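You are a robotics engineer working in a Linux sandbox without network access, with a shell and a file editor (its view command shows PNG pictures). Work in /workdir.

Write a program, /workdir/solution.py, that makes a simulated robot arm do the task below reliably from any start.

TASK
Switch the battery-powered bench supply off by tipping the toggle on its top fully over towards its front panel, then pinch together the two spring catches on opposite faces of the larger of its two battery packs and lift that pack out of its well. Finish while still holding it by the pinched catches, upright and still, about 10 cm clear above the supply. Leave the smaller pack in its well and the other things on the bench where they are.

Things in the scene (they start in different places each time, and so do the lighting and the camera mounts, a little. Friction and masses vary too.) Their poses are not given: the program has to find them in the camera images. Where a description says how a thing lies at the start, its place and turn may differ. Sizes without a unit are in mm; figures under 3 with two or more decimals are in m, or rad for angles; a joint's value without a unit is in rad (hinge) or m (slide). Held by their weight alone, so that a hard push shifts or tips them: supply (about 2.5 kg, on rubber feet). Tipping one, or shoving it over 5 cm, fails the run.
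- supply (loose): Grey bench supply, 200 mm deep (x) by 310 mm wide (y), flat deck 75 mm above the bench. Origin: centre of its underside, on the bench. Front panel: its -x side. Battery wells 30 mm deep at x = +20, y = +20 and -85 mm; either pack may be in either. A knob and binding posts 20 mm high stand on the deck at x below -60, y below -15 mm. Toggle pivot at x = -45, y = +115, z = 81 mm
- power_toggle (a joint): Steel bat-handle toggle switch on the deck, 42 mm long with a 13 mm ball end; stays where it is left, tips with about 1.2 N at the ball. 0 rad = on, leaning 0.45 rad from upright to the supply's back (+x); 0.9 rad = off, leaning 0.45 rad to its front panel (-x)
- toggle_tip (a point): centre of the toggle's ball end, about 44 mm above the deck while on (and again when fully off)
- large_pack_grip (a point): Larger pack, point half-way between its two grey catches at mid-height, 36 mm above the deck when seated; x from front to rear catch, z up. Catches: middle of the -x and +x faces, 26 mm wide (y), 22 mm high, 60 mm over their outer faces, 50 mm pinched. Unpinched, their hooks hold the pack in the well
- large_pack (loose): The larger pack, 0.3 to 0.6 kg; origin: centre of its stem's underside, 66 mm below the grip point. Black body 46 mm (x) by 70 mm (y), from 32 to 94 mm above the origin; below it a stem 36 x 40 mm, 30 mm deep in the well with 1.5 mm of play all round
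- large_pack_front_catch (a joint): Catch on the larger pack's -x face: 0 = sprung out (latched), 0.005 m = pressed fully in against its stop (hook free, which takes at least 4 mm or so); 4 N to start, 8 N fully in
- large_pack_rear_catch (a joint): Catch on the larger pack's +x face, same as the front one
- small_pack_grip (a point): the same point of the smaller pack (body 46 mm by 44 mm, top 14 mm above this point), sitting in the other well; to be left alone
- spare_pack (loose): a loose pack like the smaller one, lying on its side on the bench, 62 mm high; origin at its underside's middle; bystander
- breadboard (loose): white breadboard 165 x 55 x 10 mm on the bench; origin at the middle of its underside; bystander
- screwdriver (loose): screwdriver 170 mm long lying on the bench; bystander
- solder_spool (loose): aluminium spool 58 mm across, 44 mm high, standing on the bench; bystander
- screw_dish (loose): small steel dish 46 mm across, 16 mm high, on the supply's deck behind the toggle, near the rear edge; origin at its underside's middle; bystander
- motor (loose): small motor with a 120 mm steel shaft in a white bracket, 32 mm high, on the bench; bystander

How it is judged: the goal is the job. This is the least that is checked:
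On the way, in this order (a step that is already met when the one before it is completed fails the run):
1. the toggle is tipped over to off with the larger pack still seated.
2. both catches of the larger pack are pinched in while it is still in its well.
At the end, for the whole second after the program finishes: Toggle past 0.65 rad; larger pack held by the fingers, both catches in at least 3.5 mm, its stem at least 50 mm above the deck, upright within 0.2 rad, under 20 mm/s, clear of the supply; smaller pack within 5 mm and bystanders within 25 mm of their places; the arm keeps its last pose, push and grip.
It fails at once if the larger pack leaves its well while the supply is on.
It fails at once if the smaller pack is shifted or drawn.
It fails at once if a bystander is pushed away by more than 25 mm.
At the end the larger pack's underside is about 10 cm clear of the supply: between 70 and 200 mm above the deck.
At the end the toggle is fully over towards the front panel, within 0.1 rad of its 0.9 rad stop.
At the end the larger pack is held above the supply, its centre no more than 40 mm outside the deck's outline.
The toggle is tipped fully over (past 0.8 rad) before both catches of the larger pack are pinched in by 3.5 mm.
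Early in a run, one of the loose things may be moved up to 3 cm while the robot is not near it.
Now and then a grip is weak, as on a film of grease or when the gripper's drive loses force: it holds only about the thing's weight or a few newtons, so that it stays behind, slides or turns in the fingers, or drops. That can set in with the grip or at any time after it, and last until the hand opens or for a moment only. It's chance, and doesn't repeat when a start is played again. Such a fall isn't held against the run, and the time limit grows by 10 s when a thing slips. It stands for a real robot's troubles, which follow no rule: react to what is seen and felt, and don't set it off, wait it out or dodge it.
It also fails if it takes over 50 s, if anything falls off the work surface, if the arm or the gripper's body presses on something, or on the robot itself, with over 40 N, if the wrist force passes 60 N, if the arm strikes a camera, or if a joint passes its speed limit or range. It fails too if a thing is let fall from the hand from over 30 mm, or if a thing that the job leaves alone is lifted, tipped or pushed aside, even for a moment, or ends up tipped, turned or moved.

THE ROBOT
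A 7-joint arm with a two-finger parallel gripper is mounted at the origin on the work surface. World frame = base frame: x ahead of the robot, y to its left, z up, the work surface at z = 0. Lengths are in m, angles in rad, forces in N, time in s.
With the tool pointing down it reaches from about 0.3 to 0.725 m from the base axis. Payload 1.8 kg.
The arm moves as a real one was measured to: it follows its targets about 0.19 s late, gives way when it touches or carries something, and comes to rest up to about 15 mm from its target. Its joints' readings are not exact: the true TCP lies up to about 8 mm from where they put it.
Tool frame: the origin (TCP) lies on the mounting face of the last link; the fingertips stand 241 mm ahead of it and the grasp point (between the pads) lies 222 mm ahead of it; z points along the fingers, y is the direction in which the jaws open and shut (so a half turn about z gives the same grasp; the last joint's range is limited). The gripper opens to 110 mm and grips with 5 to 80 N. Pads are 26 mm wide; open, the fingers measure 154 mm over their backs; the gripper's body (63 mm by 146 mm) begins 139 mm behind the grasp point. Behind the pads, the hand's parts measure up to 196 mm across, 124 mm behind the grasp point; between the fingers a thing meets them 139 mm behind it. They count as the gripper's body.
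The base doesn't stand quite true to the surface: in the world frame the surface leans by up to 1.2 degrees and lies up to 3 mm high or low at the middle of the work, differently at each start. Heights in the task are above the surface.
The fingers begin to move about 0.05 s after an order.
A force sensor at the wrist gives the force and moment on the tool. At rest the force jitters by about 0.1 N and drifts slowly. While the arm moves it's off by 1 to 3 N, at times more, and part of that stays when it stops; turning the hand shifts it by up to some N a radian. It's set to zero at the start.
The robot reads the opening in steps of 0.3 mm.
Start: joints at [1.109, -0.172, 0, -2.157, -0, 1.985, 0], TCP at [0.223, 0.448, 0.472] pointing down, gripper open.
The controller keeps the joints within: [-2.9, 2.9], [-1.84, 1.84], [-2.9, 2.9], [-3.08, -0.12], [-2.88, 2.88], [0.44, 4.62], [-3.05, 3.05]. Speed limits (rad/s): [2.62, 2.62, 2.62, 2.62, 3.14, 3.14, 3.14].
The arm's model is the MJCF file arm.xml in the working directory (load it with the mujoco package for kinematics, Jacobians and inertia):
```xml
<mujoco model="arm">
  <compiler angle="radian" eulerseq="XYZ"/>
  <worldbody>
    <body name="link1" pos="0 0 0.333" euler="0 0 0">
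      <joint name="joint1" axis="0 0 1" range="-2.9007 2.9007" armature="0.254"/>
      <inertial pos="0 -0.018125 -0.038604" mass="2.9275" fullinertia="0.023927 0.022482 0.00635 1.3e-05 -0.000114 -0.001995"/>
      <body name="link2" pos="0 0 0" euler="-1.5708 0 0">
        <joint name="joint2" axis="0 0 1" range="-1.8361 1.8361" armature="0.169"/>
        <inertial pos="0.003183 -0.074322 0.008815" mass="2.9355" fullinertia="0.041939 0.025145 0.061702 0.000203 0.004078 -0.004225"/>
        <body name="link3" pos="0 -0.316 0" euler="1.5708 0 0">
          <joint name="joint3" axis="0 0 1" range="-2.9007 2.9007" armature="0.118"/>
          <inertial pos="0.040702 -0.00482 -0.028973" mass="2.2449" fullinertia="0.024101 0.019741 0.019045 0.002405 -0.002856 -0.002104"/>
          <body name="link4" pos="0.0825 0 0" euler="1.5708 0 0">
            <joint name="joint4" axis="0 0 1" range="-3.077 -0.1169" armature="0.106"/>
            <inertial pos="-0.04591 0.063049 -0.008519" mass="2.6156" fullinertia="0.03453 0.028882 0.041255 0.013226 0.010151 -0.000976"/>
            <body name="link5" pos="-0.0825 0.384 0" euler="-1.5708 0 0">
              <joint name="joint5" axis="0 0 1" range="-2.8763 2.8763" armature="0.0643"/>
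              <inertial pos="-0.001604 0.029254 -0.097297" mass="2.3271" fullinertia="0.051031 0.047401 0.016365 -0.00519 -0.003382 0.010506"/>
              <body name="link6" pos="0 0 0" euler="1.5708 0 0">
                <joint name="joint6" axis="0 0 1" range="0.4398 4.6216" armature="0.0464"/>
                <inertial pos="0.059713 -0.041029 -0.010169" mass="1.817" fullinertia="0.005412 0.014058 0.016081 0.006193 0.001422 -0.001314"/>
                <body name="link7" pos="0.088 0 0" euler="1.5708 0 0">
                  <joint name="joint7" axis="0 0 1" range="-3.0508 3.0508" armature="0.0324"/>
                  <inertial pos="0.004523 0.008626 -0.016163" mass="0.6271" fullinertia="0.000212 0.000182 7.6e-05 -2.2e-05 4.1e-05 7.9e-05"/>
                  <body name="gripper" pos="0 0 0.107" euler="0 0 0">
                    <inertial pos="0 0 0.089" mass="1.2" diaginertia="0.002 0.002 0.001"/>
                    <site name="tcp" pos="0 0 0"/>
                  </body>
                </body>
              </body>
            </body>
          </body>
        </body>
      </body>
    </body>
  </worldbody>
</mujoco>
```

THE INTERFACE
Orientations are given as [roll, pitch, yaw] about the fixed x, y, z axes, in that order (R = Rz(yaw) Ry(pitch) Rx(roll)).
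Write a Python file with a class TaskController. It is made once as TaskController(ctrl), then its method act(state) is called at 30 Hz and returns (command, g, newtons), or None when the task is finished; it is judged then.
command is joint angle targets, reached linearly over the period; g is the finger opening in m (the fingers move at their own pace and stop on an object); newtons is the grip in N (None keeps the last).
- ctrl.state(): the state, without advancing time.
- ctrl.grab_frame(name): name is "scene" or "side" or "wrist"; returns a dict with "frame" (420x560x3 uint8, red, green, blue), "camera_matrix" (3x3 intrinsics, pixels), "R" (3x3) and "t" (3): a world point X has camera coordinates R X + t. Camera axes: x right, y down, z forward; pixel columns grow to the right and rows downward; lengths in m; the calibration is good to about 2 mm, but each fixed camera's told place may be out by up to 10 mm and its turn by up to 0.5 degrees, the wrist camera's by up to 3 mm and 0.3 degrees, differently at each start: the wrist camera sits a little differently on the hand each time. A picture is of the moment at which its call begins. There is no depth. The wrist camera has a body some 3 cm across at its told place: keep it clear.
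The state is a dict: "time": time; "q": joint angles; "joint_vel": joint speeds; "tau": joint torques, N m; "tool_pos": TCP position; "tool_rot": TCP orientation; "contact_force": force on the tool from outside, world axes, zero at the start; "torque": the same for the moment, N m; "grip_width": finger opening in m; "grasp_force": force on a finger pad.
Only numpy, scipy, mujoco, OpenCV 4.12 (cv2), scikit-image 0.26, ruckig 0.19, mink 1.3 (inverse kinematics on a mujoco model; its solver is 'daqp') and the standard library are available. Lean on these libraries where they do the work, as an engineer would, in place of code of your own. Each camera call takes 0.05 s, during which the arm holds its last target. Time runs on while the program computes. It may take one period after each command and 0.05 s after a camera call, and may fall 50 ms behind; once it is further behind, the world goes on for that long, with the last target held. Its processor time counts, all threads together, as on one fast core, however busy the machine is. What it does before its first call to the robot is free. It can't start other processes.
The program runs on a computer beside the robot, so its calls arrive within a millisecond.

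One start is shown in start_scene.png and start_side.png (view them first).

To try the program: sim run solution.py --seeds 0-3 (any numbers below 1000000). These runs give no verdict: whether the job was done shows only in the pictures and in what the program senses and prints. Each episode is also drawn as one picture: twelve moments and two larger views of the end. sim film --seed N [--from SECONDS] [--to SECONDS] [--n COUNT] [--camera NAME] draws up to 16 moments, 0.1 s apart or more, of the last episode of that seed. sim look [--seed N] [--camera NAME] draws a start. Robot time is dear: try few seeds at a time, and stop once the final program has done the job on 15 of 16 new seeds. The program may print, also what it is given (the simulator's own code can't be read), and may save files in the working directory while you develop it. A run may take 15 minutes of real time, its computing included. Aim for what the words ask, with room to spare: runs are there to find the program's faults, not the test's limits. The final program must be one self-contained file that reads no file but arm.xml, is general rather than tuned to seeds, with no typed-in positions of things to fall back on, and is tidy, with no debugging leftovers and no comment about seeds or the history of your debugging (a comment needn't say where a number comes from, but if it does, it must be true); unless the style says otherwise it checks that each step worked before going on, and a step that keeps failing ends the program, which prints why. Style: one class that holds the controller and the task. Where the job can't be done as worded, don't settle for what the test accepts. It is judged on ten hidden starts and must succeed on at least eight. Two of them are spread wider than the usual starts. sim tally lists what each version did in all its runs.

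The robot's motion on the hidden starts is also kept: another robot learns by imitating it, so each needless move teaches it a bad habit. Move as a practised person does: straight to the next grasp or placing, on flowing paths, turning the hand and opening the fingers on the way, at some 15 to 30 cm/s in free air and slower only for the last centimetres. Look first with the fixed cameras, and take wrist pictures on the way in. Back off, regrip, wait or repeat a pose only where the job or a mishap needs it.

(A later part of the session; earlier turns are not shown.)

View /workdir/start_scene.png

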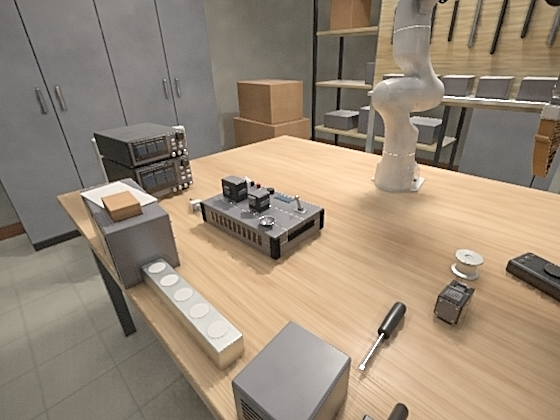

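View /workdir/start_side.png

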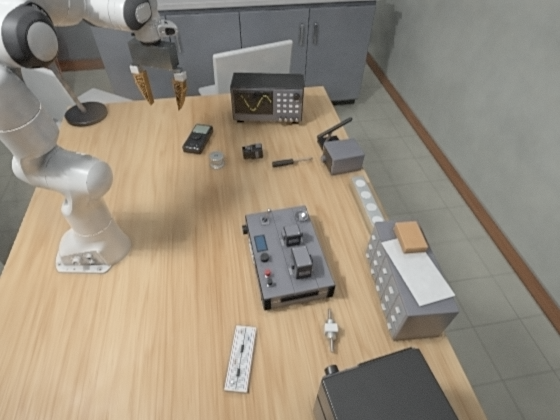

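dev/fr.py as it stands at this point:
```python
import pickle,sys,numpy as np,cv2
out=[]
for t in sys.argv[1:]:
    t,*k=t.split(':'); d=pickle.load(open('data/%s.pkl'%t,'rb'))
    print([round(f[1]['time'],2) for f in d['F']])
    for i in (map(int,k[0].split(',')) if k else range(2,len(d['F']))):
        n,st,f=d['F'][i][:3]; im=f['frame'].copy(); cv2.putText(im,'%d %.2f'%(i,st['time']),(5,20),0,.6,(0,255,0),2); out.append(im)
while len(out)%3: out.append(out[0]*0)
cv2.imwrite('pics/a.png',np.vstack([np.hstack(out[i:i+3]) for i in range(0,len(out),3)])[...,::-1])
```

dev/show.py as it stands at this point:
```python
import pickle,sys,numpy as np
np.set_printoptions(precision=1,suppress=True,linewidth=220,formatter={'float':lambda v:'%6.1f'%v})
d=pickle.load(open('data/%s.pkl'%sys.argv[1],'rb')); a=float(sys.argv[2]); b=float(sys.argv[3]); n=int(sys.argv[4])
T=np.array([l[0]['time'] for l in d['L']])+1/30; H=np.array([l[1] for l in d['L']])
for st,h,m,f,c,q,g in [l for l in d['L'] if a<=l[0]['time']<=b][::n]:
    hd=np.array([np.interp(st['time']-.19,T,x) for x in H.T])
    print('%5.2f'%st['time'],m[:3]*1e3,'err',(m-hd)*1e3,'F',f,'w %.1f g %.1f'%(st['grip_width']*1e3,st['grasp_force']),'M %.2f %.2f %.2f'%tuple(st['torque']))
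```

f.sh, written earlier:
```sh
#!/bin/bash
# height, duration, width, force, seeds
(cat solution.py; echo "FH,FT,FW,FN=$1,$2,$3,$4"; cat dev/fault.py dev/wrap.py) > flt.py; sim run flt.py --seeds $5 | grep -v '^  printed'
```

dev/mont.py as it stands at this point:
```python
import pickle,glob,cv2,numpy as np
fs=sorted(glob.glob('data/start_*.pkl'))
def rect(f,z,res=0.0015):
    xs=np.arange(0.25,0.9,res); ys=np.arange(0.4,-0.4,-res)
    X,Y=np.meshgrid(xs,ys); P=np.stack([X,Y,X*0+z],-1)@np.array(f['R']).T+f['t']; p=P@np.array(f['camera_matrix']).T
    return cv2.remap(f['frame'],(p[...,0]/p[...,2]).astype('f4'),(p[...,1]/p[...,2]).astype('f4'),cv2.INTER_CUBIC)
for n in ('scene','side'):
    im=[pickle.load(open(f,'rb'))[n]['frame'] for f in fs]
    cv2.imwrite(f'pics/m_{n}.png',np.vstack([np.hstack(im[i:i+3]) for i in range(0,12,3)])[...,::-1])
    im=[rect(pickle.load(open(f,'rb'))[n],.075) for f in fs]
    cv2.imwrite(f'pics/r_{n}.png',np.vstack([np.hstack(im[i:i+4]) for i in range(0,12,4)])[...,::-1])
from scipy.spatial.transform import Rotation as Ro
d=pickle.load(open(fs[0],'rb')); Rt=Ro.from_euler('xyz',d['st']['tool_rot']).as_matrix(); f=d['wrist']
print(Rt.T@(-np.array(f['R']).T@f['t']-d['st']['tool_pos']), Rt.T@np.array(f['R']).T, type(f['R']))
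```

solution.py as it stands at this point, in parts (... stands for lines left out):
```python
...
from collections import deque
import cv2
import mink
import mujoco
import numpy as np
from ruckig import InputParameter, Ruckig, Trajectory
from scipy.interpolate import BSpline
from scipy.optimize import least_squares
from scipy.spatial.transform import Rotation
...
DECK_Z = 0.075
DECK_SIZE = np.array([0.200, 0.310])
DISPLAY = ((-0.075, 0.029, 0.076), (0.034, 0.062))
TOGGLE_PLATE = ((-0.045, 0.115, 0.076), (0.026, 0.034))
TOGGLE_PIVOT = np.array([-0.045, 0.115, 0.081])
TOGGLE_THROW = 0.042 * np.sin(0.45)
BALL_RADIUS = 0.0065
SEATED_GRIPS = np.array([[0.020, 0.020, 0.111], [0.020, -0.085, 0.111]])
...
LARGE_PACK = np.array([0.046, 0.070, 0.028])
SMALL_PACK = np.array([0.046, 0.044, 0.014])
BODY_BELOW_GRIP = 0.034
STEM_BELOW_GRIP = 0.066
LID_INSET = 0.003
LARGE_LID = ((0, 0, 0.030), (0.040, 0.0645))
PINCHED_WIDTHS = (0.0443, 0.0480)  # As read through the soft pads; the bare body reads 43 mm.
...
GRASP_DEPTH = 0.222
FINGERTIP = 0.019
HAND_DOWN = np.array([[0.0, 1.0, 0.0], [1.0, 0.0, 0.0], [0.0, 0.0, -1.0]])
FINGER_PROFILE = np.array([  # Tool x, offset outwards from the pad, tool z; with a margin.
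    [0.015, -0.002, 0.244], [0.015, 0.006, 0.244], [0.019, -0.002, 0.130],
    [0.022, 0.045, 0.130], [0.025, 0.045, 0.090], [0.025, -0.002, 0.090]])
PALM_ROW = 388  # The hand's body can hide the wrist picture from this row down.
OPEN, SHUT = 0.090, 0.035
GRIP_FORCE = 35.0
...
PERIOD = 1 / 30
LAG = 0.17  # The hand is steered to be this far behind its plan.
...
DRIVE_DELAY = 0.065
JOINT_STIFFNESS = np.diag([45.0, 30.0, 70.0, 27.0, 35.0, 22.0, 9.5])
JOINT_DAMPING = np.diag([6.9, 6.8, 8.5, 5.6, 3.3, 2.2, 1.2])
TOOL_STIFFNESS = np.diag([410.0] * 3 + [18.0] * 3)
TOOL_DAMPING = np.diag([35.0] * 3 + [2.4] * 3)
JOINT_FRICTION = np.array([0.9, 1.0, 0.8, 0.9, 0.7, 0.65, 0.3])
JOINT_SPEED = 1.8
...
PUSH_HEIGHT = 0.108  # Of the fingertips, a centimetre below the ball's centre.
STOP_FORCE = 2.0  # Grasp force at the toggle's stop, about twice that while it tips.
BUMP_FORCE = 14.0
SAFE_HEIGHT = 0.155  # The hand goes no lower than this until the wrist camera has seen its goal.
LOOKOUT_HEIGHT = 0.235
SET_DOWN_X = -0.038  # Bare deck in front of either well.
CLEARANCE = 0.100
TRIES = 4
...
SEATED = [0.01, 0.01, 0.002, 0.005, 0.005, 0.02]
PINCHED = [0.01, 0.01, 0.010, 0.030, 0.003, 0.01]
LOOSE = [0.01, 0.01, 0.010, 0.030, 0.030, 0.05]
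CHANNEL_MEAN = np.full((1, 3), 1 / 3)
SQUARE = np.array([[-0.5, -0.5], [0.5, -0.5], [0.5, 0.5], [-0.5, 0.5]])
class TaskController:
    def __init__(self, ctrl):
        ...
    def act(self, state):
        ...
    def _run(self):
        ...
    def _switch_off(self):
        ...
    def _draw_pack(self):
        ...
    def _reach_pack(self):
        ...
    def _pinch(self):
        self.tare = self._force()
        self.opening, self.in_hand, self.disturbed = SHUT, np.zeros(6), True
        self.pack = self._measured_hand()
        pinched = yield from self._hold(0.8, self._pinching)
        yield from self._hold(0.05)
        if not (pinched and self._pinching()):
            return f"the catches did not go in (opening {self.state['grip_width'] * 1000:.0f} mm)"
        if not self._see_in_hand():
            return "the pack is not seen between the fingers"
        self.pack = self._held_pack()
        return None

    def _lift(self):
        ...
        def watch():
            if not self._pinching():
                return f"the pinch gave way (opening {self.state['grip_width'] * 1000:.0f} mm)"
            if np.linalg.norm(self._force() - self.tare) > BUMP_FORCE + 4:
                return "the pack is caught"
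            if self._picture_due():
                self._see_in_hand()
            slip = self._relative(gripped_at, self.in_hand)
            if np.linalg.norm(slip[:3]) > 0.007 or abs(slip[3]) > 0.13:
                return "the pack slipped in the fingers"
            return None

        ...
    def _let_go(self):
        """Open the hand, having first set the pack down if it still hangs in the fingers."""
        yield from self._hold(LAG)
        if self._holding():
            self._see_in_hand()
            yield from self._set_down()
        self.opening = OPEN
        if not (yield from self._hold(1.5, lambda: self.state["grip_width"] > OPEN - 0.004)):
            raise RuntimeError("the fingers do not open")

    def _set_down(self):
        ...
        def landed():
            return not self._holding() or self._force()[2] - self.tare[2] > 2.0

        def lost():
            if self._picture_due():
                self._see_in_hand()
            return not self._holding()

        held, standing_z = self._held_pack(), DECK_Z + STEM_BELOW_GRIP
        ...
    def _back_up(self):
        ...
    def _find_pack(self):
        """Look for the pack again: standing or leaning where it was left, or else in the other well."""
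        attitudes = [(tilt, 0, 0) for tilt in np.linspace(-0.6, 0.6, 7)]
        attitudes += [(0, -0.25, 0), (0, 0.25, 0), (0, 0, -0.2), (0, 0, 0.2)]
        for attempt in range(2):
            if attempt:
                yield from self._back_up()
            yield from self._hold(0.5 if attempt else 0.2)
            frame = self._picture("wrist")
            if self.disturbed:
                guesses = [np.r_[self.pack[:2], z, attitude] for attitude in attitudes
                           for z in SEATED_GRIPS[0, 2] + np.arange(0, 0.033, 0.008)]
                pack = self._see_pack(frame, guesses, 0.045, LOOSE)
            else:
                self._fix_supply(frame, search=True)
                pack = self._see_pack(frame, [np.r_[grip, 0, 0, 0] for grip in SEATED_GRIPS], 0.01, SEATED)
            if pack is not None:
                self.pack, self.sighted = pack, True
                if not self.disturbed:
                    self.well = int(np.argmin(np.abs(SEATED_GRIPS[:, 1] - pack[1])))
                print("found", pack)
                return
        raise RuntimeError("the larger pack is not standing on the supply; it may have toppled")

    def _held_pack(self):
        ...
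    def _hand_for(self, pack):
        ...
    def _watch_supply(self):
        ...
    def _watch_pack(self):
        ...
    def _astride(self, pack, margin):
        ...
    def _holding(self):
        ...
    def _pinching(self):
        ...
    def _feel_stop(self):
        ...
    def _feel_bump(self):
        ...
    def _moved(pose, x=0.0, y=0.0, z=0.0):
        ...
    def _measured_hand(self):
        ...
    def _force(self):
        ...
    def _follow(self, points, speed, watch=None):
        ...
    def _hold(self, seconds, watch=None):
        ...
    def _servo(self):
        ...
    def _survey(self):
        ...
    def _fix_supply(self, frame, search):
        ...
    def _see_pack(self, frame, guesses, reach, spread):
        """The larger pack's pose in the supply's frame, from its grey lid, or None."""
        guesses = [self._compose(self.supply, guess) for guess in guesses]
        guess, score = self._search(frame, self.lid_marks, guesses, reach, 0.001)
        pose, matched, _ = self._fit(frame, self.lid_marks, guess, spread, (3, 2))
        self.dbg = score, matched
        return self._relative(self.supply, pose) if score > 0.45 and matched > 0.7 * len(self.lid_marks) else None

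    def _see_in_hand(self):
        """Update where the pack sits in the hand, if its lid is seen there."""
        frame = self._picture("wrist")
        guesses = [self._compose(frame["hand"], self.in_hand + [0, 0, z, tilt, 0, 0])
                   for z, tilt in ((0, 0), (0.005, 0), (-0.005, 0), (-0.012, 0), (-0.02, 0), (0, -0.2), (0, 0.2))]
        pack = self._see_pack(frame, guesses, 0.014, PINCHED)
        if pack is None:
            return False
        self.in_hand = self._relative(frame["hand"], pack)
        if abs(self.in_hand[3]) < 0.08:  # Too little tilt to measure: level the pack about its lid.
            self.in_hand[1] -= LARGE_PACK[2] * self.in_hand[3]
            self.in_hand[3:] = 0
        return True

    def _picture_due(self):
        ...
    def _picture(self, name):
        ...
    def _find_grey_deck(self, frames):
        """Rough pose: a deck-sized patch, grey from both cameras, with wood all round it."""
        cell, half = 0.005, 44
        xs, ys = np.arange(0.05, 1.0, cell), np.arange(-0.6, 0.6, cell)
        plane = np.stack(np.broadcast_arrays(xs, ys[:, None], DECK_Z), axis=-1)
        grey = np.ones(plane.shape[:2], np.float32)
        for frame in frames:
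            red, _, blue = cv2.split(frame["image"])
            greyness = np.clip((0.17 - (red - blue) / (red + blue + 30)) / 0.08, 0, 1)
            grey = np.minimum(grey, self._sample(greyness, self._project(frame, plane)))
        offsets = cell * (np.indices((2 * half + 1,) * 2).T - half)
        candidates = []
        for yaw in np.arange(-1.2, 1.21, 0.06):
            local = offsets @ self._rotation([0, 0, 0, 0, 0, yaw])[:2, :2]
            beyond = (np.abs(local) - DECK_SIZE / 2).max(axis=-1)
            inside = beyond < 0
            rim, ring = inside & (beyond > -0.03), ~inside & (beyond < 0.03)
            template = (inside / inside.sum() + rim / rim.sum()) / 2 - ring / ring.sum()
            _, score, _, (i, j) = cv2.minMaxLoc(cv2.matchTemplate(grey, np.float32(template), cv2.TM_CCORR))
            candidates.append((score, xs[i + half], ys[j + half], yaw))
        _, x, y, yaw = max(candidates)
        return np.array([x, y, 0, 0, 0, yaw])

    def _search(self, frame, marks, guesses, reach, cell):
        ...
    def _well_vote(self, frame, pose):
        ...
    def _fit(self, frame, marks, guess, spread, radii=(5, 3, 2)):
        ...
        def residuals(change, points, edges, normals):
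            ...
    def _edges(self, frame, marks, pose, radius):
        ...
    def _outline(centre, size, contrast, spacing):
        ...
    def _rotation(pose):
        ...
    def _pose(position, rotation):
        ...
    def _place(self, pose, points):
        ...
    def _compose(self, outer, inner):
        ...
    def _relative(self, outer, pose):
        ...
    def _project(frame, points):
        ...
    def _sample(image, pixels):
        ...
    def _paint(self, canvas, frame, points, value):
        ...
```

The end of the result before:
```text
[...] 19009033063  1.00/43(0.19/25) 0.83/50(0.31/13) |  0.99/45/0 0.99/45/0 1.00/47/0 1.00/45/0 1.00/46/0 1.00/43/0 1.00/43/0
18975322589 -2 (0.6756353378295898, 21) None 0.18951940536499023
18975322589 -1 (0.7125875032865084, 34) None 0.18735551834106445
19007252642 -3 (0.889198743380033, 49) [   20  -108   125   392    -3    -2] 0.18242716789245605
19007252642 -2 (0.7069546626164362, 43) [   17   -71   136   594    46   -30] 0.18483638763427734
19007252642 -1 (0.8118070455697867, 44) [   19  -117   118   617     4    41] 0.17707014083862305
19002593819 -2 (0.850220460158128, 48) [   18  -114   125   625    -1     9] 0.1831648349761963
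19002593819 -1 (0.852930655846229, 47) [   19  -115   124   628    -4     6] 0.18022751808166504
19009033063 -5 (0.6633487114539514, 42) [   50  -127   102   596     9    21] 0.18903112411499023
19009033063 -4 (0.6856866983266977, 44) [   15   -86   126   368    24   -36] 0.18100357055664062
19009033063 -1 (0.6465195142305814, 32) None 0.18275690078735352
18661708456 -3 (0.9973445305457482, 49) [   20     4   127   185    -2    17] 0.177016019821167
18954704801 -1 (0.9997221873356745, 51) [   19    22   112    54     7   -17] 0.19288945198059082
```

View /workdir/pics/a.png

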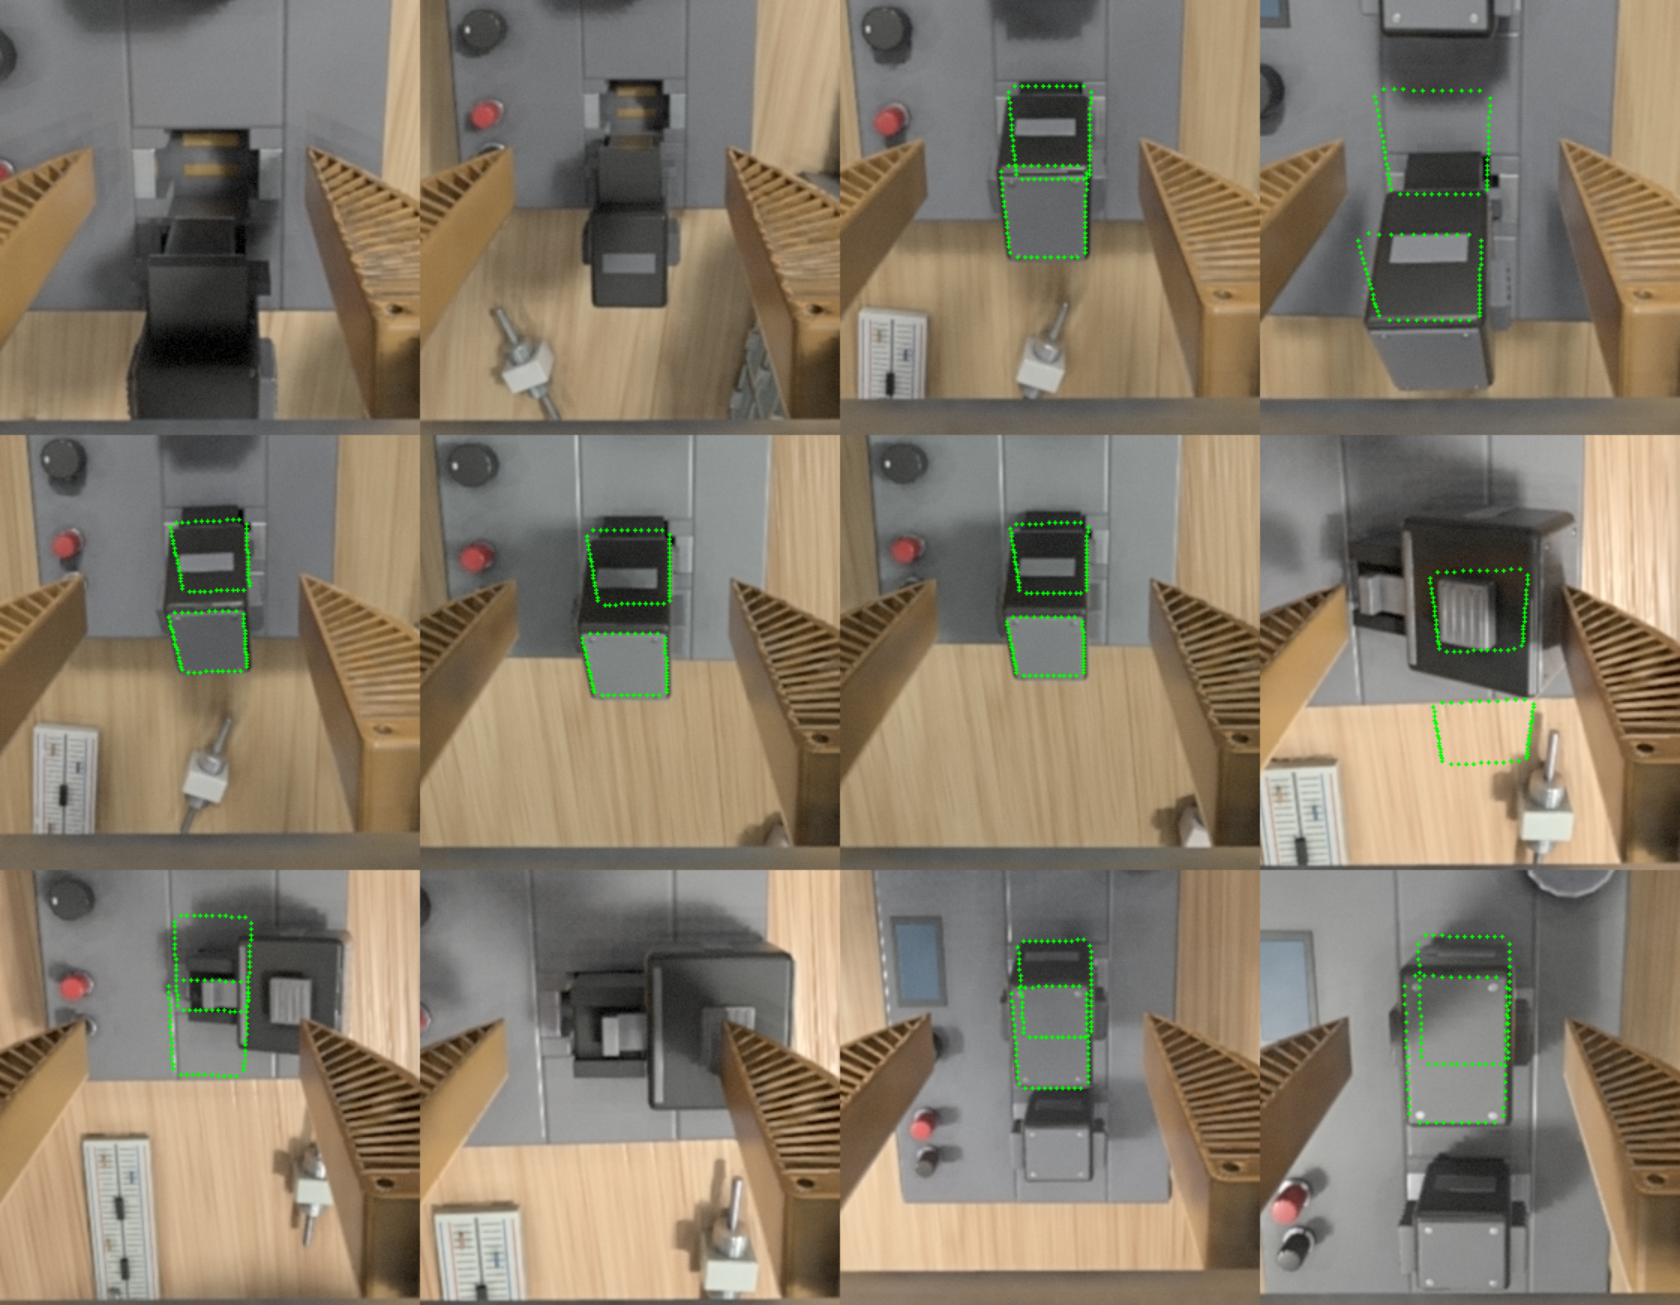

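```bash
cd /workdir; sed -i 's/score > 0.45 and matched > 0.7 \*/score > 0.78 and matched > 0.6 */' solution.py; cat solution.py dev/wrap.py > dbg.py; sim run dbg.py --seeds 20,21,26,28,29,30 | grep -v -e printed -e drawn;  dev/f.sh .12 99 .035 5 21-22 | grep -v drawn;  dev/f.sh .12 .4 .064 5 24-27 | grep -v drawn
```

```text
seed 20: ran (9.93 s, 0.07 s of it while the program computed)
  peaks (forces smoothed over 0.04 s; joint_speed as a share of its limit): {'wrist_N': 7.53, 'joint_speed': 0.27}
    The supply is off and the larger pack is held above it.
    run_19215428645 end 8.63
seed 21: ran (9.44 s, 0.06 s of it while the program computed)
  peaks (forces smoothed over 0.04 s; joint_speed as a share of its limit): {'wrist_N': 7.11, 'joint_speed': 0.23}
    The supply is off and the larger pack is held above it.
    run_19216021701 end 8.14
seed 26: ran (9.56 s, 0.07 s of it while the program computed)
  peaks (forces smoothed over 0.04 s; joint_speed as a share of its limit): {'wrist_N': 7.47, 'joint_speed': 0.26}
    The supply is off and the larger pack is held above it.
    run_19220137993 end 8.26
seed 28: ran (10.06 s, 0.07 s of it while the program computed)
  peaks (forces smoothed over 0.04 s; joint_speed as a share of its limit): {'wrist_N': 8.24, 'joint_speed': 0.22}
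    The supply is off and the larger pack is held above it.
    run_19218228044 end 8.76
seed 29: ran (9.55 s, 0.07 s of it while the program computed)
  peaks (forces smoothed over 0.04 s; joint_speed as a share of its limit): {'wrist_N': 7.22, 'joint_speed': 0.27}
    The supply is off and the larger pack is held above it.
    run_19237850547 end 8.25
seed 30: ran (9.67 s, 0.06 s of it while the program computed)
  peaks (forces smoothed over 0.04 s; joint_speed as a share of its limit): {'wrist_N': 7.65, 'joint_speed': 0.29}
    The supply is off and the larger pack is held above it.
    run_19238403415 end 8.38
6 run
seed 21: ran (14.32 s, 0.23 s of it while the program computed)
  peaks (forces smoothed over 0.04 s; joint_speed as a share of its limit): {'wrist_N': 8.71, 'joint_speed': 0.26}
    FAULT 7.58 [0.0178 0.0201 0.2327]
    Pack, try 1: the pinch gave way (opening 60 mm)
    found [-0.0343  0.021   0.1442  0.0046  0.0101  0.0018]
    The supply is off and the larger pack is held above it.
    run_19267856382 end 13.03
seed 22: ran (15.17 s, 0.22 s of it while the program computed)
  peaks (forces smoothed over 0.04 s; joint_speed as a share of its limit): {'wrist_N': 7.62, 'joint_speed': 0.33}
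    FAULT 8.38 [ 0.0189 -0.0857  0.2324]
    Pack, try 1: the pinch gave way (opening 60 mm)
    found [-0.0365 -0.0843  0.1403  0.0632  0.014  -0.0032]
    The supply is off and the larger pack is held above it.
    run_19266529790 end 13.87
2 run
seed 24: ran (12.14 s, 0.42 s of it while the program computed)
  peaks (forces smoothed over 0.04 s; joint_speed as a share of its limit): {'wrist_N': 7.55, 'joint_speed': 0.27}
    FAULT 8.35 [ 0.0204 -0.085   0.231 ]
    Pack, try 1: the pinch gave way (opening 60 mm)
    Stopped: the larger pack is not standing on the supply; it may have toppled
    run_19287607103 end 10.6
seed 25: ran (14.66 s, 0.23 s of it while the program computed)
  peaks (forces smoothed over 0.04 s; joint_speed as a share of its limit): {'wrist_N': 7.74, 'joint_speed': 0.26}
    FAULT 8.34 [ 0.0218 -0.0838  0.2326]
    Pack, try 1: the pinch gave way (opening 60 mm)
    found [ 0.0223 -0.1122  0.1203  0.6369  0.0076  0.0123]
    The supply is off and the larger pack is held above it.
    run_19294581743 end 13.36
seed 26: ran (11.52 s, 0.41 s of it while the program computed)
  peaks (forces smoothed over 0.04 s; joint_speed as a share of its limit): {'wrist_N': 7.35, 'joint_speed': 0.26}
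    FAULT 7.78 [0.0193 0.021  0.2316]
    Pack, try 1: the pinch gave way (opening 60 mm)
    Stopped: the larger pack is not standing on the supply; it may have toppled
    run_19293667339 end 10.0
seed 27: ran (11.72 s, 0.42 s of it while the program computed)
  peaks (forces smoothed over 0.04 s; joint_speed as a share of its limit): {'wrist_N': 8.0, 'joint_speed': 0.27}
    FAULT 7.97 [ 0.0189 -0.0846  0.2321]
    Pack, try 1: the pinch gave way (opening 60 mm)
    Stopped: the larger pack is not standing on the supply; it may have toppled
    run_19287360356 end 10.18
4 run
```

```bash
cd /workdir; python dev/fr.py run_19287607103:-1 run_19293667339:-1 run_19287360356:-1 run_19294581743:-8,-6,-1 >/dev/null; python dev/show.py run_19266529790 8.3 14 4; ls -t pics | head -3
```

View /workdir/pics/a.png

```text
 8.31 [  18.5  -86.1  227.7] err [  -1.4    0.1   -1.6    0.3    4.7   -0.9] F [   0.2   -0.5   -4.1] w 45.4 g 35.0 M -0.09 -0.01 0.01
 8.44 [  19.4  -85.5  235.7] err [  -0.5    0.6   -1.7    0.1    3.9    0.2] F [   0.1   -0.0   -5.6] w 52.7 g 6.1 M -0.11 -0.05 0.01
 8.57 [  20.1  -85.7  239.3] err [   0.2    0.5    0.0   -0.6    1.5    0.3] F [  -0.1   -0.4   -5.2] w 56.7 g 5.0 M -0.09 -0.04 0.01
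 8.76 [  19.9  -85.6  240.0] err [   0.1    0.6    0.6   -0.7    1.3    0.2] F [   0.0   -0.3   -5.7] w 56.4 g 5.0 M -0.11 -0.01 0.01
 8.94 [  19.6  -85.5  239.5] err [  -0.3    0.7    0.5   -0.4    2.2    0.3] F [   0.5   -0.1   -4.7] w 56.4 g 5.0 M -0.08 -0.08 0.01
 9.07 [  18.1  -85.0  234.6] err [  -1.4    1.1   -0.9    0.4    5.1    0.5] F [   0.6   -0.5   -4.8] w 56.4 g 5.0 M -0.10 -0.08 0.01
 9.26 [  10.0  -84.9  219.3] err [  -0.3    0.9   -1.5   -0.9   -0.6   -1.2] F [   1.6    0.1   -5.8] w 56.4 g 5.0 M -0.05 -0.24 -0.00
 9.39 [  -4.6  -85.6  207.7] err [   2.2    0.0   -0.2   -1.2   -2.3   -2.2] F [   1.3   -0.4   -4.2] w 56.4 g 5.0 M -0.05 -0.27 -0.00
 9.57 [ -28.8  -86.1  184.0] err [   0.4   -0.8   -1.4   -0.1    0.2   -1.6] F [  -1.1   -0.6   -4.9] w 56.4 g 5.0 M -0.12 0.23 0.01
 9.76 [ -41.0  -84.4  160.4] err [  -4.0    0.9   -2.4    1.7    5.0   -1.1] F [  -0.8   -0.3   -6.7] w 56.4 g 5.0 M -0.07 0.08 0.01
 9.89 [ -42.4  -83.9  152.6] err [  -4.8    1.4   -2.6    1.6    4.2   -0.9] F [  -0.1    0.2   -6.4] w 56.4 g 5.0 M -0.02 0.05 0.01
10.03 [ -41.2  -84.2  152.1] err [  -3.6    1.0   -1.3    0.6    0.9   -0.8] F [   0.5   -0.4   -5.4] w 56.4 g 5.0 M -0.10 -0.05 0.00
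10.16 [ -41.0  -84.3  151.9] err [  -3.4    1.0   -1.3    0.5    0.6   -0.8] F [  -0.0   -0.2   -5.3] w 56.4 g 5.0 M -0.12 0.00 -0.00
10.29 [ -40.6  -84.4  149.5] err [  -3.0    0.9   -0.8    0.7    1.2   -0.8] F [  -0.1   -0.2   -5.0] w 56.4 g 5.0 M -0.07 0.04 0.01
10.43 [ -38.8  -84.9  144.3] err [  -1.3    0.4    0.5    0.3   -0.3   -0.7] F [  -0.2   -0.1   -5.6] w 56.4 g 5.0 M -0.08 -0.02 0.00
10.56 [ -36.7  -85.6  140.4] err [   0.6   -0.4    2.3   -0.9   -3.0   -0.3] F [  -6.6    1.5    6.0] w 46.0 g 21.5 M 0.20 1.69 0.03
10.69 [ -35.6  -85.9  140.6] err [   1.7   -0.8    4.1   -2.0   -6.4   -0.3] F [   0.1    0.1    0.0] w 77.0 g 0.0 M -0.04 0.04 -0.00
10.82 [ -35.4  -86.0  140.7] err [   1.9   -0.8    4.1   -2.2   -7.0   -0.3] F [   0.2   -0.4    0.1] w 89.1 g 0.0 M -0.08 0.01 0.00
11.01 [ -35.4  -86.0  140.7] err [   1.9   -0.8    4.1   -2.2   -7.0   -0.3] F [   0.1   -0.6   -0.1] w 90.0 g 0.0 M -0.07 0.04 0.00
11.35 [ -35.7  -85.5  140.6] err [   1.5   -0.5    3.5   -9.5   -7.2    1.3] F [  -0.4    0.1    0.2] w 90.0 g 0.0 M -0.04 0.04 0.01
11.48 [ -36.7  -83.5  141.2] err [   0.3    1.3    3.0   -2.8   -0.9    2.7] F [   0.4    0.1   -0.2] w 90.0 g 0.0 M -0.07 0.00 0.00
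11.67 [ -35.7  -85.3  142.4] err [   0.9   -1.0    2.3   -0.8   -2.2    1.7] F [   0.2   -0.7    0.0] w 90.0 g 0.0 M -0.24 -0.07 0.01
11.80 [ -35.3  -86.5  142.0] err [   1.2   -2.2    1.7   -0.4   -2.7    0.6] F [   0.3   -1.0   -0.3] w 88.3 g 0.0 M -0.27 -0.08 0.01
11.93 [ -35.7  -86.3  141.9] err [   0.9   -2.0    1.6    0.1   -1.3    0.7] F [  -3.1   -0.6    6.8] w 46.5 g 17.6 M -0.33 0.88 0.08
12.12 [ -35.7  -86.3  142.1] err [   0.8   -2.0    1.8    0.3   -0.8    0.8] F [  -0.6   -0.7    1.2] w 45.4 g 35.0 M -0.34 0.04 0.03
12.25 [ -35.7  -86.3  142.1] err [   0.8   -2.0    1.8    0.3   -0.8    0.8] F [  -0.7   -0.5    0.9] w 45.4 g 35.0 M -0.29 0.01 0.02
12.43 [ -35.6  -86.3  142.3] err [   0.9   -1.9   -0.4    0.3   -0.9    0.7] F [   0.4   -0.7   -3.7] w 45.4 g 35.0 M -0.42 -0.33 -0.00
12.62 [ -38.6  -84.4  147.3] err [  -2.3    0.4  -10.0    6.4   10.7    1.7] F [  -0.1   -0.3   -7.3] w 45.4 g 35.0 M -0.38 -0.01 0.01
12.75 [ -37.5  -83.8  164.0] err [  -1.4    1.6  -11.6    7.5   11.4    2.2] F [  -0.2   -0.8   -7.3] w 45.4 g 35.0 M -0.40 -0.09 0.01
12.93 [ -34.2  -82.6  201.5] err [   1.7    3.3   -1.3    2.1    2.6    2.4] F [   0.8   -0.1   -5.5] w 45.4 g 35.0 M -0.15 -0.18 -0.01
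13.12 [ -36.2  -83.8  230.9] err [  -0.5    2.3    3.1    0.7   -0.5    1.0] F [  -0.3   -0.1   -4.7] w 45.4 g 35.0 M -0.16 -0.00 0.01
13.25 [ -37.8  -85.6  239.3] err [  -2.1    0.6    0.5    1.5    1.9   -0.2] F [  -0.2   -0.3   -4.8] w 45.4 g 35.0 M -0.16 0.05 0.00
13.43 [ -37.5  -85.4  240.4] err [  -1.8    0.7   -2.7    1.4    3.8    0.1] F [  -0.2   -0.5   -6.0] w 45.4 g 35.0 M -0.12 -0.00 0.00
13.62 [ -36.3  -84.3  242.1] err [  -0.6    1.8   -1.1    0.9    2.2    1.1] F [   0.2   -0.0   -5.5] w 45.4 g 35.0 M -0.05 -0.03 0.01
13.75 [ -35.7  -84.5  243.2] err [   0.0    1.6    0.0    0.4    0.6    1.0] F [   0.2    0.1   -5.6] w 45.4 g 35.0 M -0.07 -0.04 0.01
a.png
film_47_27.png
film_47_26.png
```

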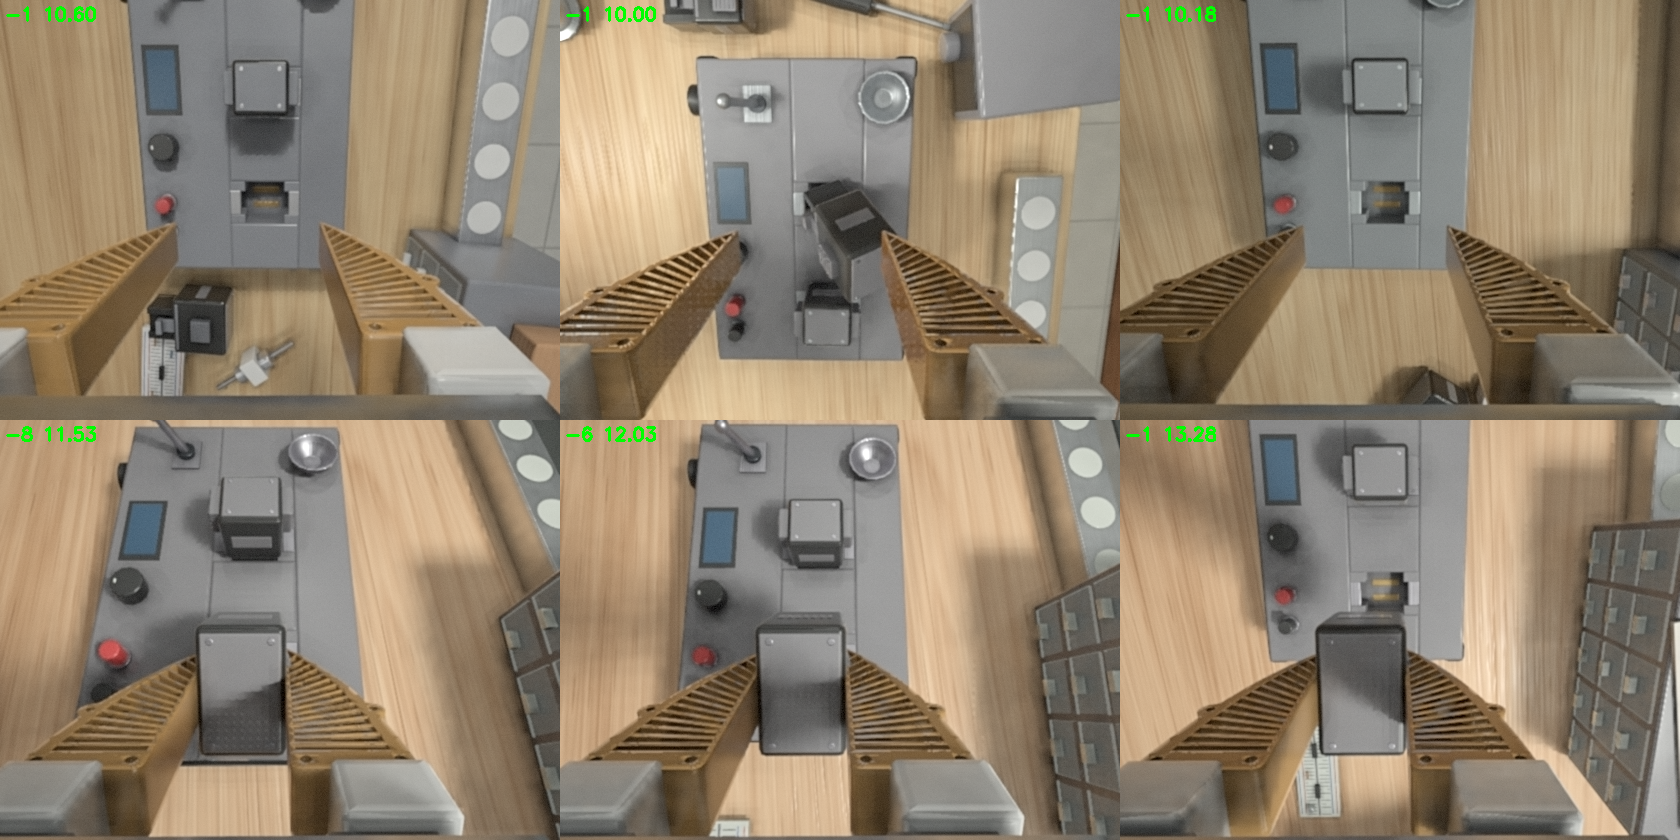

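```bash
cd /workdir; cat > dev/bias.py <<'E'
import sys; sys.path.insert(0,'.')
import pickle,glob,time,numpy as np,solution as S,cv2
np.set_printoptions(precision=1,suppress=True,linewidth=220,formatter={'float':lambda v:'%5.1f'%v})
class C:
    def state(s): return s.st
    def grab_frame(s,n): return s.f
A=[];seen=set()
for fn in sorted(glob.glob('data/run_*'))[2:]:
    d=pickle.load(open(fn,'rb')); c=C(); T=S.TaskController(c)
    key=tuple(d['F'][0][2]['t'].round(4))
    F=[f for f in d['F'][2:] if f[1]['grip_width']<.05 and f[1]['time']<10]
    if key in seen or len(F)<6: continue
    seen.add(key); R=[]
    for n,st,f,sup,pack in F[:7]:
        c.st,c.f=st,f; T.supply=sup; T.opening=S.OPEN; fr=T._picture(n); 
        g=T._compose(sup,np.r_[S.SEATED_GRIPS[int(pack[1]>0)],0,0,0])
        p,a,b=T._fit(fr,T.deck_marks,sup,[.01,.01,.004,.001,.001,.03]); R.append(T._relative(p,fr['hand'])[:3])
    t=T._rotation(sup)[2,:2]; A.append(np.r_[t[1],-t[0],R[-1]-R[0]]*1e3); print(fn[9:20],A[-1])
print(np.mean(A,0),np.std(A,0))
E
python dev/bias.py
```

```text
18575601066 [  7.0   6.7  -1.9   2.5 134.0]
18575661713 [ -1.3  -7.2   2.1   1.3 130.5]
18576133624 [ -6.6   9.1  -3.3   8.5 133.8]
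18577239087 [ -6.9   6.0  -1.3   1.5 134.7]
18591077637 [ 10.1  -6.3  -3.6   3.4 128.3]
18593145060 [-10.9  12.8  -4.9  -0.5 133.5]
18594451024 [  2.3   0.4  -2.8   1.3 134.5]
18594473142 [ -8.9  11.6  -0.8   4.8 133.9]
18975322589 [ -5.2   3.6  -2.7  -1.0 116.8]
18975327137 [ -9.8  -2.1  -7.1   8.0 111.0]
19002593819 [ 14.0  -1.0  -1.5   1.5 131.0]
19007252642 [  3.8 -11.4  -1.0   1.6 126.3]
19009033063 [ -6.0   7.4  -4.4   4.5 110.3]
19215428645 [ -8.8  -5.3   0.6   7.2 125.4]
19216021701 [ -8.7   3.3  -5.5   2.0 124.9]
19218228044 [ 13.4  -2.8  -4.8   8.2 129.3]
19220137993 [ -5.4   1.8  -3.0   3.2 126.1]
19237850547 [-16.2  -6.9   0.9  -2.9 129.4]
19238403415 [  0.0 -14.8   0.2   4.2 128.4]
[ -2.3   0.3  -2.4   3.1 127.5] [  8.4   7.5   2.3   3.1   7.2]
```

```bash
cd /workdir; python - <<'E'
s=open('solution.py').read()
def rep(a,b):
    global s
    assert a in s,a
    s=s.replace(a,b)
rep("        self.dbg = score, matched\n","")
rep('''                print("found", pack)\n''',"")
rep('''        self.pack = self._measured_hand()
        pinched =''','''        pinched =''')
rep('''        if not (pinched and self._pinching()):
            return f"the catches did not go in (opening {self.state['grip_width'] * 1000:.0f} mm)"
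        if not self._see_in_hand():
            return "the pack is not seen between the fingers"
        self.pack = self._held_pack()
''','''        self.sighted = self._see_in_hand()
        self.pack = self._held_pack()
        if not (pinched and self._pinching()):
            return f"the catches did not go in (opening {self.state['grip_width'] * 1000:.0f} mm)"
''')
rep('''            if self._picture_due():
                self._see_in_hand()
            slip = self._relative(gripped_at, self.in_hand)
            if np.linalg.norm(slip[:3]) > 0.007 or abs(slip[3]) > 0.13:
                return "the pack slipped in the fingers"
''','''            if self.sighted and self._picture_due():
                seen = self._see_in_hand()
                slip = self._relative(gripped_at, self.in_hand)
                if not seen or np.linalg.norm(slip[:3]) > 0.007 or abs(slip[3]) > 0.13:
                    return "the pack slipped in the fingers"
''')
rep('''            self._see_in_hand()
            yield from self._set_down()''','''            yield from self._set_down()''')
rep('''            return not self._holding()

        held, standing_z = self._held_pack(), DECK_Z + STEM_BELOW_GRIP
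        if held[2] >''','''            return not self._holding() or self._feel_bump()

        seen = self._see_in_hand()
        held, standing_z = self._held_pack(), DECK_Z + STEM_BELOW_GRIP
        if seen and held[2] >''')
rep('''        guesses = [self._compose(frame["hand"], self.in_hand + [0, 0, z, tilt, 0, 0])
                   for z, tilt in ((0, 0), (0.005, 0), (-0.005, 0), (-0.012, 0), (-0.02, 0), (0, -0.2), (0, 0.2))]
''','''        slips = [[0, 0, z, 0, 0, 0] for z in (0, 0.005, -0.005, -0.012, -0.020, -0.029, -0.038)]
        slips += [[0, 0, 0, tilt, 0, 0] for tilt in (-0.2, 0.2)]
        guesses = [self._compose(frame["hand"], self.in_hand + slip) for slip in slips]
''')
rep('''            greyness = np.clip((0.17 - (red - blue) / (red + blue + 30)) / 0.08, 0, 1)
            grey = np.minimum(grey, self._sample(greyness, self._project(frame, plane)))
''','''            warmth = self._sample((red - blue) / (red + blue + 30), self._project(frame, plane))
            wood = np.percentile(warmth, 65)
            grey = np.minimum(grey, np.clip((wood - 0.06 - warmth) / 0.08, 0, 1))
''')
open('solution.py','w').write(s)
E
cat > dev/surv.py <<'E'
import sys; sys.path.insert(0,'.')
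import pickle,glob,numpy as np,solution as S,cv2
np.set_printoptions(precision=2,suppress=True,linewidth=220)
class C:
    def state(s): return {'time':0}
    def grab_frame(s,n): f=dict(s.f[n]); f['frame']=np.clip(f['frame']*s.g,0,255).astype('u1'); return f
X={}
for fn in glob.glob('data/start_*'): d=pickle.load(open(fn,'rb')); X[tuple(d['side']['t'].round(4))]=d
for fn in glob.glob('data/run_*'): d=pickle.load(open(fn,'rb')); d={f[0]:f[2] for f in d['F'][:2]}; X[tuple(d['side']['t'].round(4))]=d
mm=cv2.minMaxLoc; maps=[]
mt=cv2.matchTemplate
def mt2(*a): r=mt(*a); maps.append(r); return r
cv2.matchTemplate=mt2
c=C(); T=S.TaskController(c); ref={}
for g in ([1,1,1],[1.1,1,.88],[.9,1,1.12],[.6,.6,.6],[1.3,1.3,1.3]):
    c.g=np.array(g); o=[]
    for k,d in X.items():
        c.f=d; maps.clear(); v=[]; wv=S.TaskController._well_vote; T._well_vote=lambda f,p:v.append(wv(T,f,p)) or v[-1]
        T._survey(); M=np.max(maps,0); _,m,_,l=mm(M); cv2.circle(M,l,25,0,-1); ref.setdefault(k,(T.supply,T.well))
        o.append([m,M.max(),m-M.max(),abs(sum(v)),len(v),1e3*np.linalg.norm(T.supply[:2]-ref[k][0][:2]),T.well!=ref[k][1]])
    print(g,len(o),np.min(o,0),np.max(o,0))
P=np.array([r[0] for r in ref.values()]); print(P.min(0),P.max(0))
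E
python dev/surv.py
```

```text
[1, 1, 1] 23 [0.59 0.24 0.35 0.35 2.   0.   0.  ] [0.84 0.39 0.46 1.02 2.   0.   0.  ]
[1.1, 1, 0.88] 23 [0.52 0.22 0.3  0.34 2.   0.01 0.  ] [0.84 0.39 0.46 1.03 2.   0.5  0.  ]
[0.9, 1, 1.12] 23 [0.6  0.23 0.36 0.37 2.   0.02 0.  ] [0.85 0.39 0.47 1.09 2.   2.25 0.  ]
[0.6, 0.6, 0.6] 23 [0.55 0.23 0.32 0.35 2.   0.01 0.  ] [0.84 0.39 0.46 1.1  2.   2.06 0.  ]
[1.3, 1.3, 1.3] 23 [0.26 0.13 0.13 0.34 2.   0.01 0.  ] [0.84 0.38 0.47 1.09 2.   1.05 0.  ]
[ 0.48 -0.12 -0.   -0.   -0.01 -0.29] [0.68 0.13 0.   0.01 0.   0.26]
```

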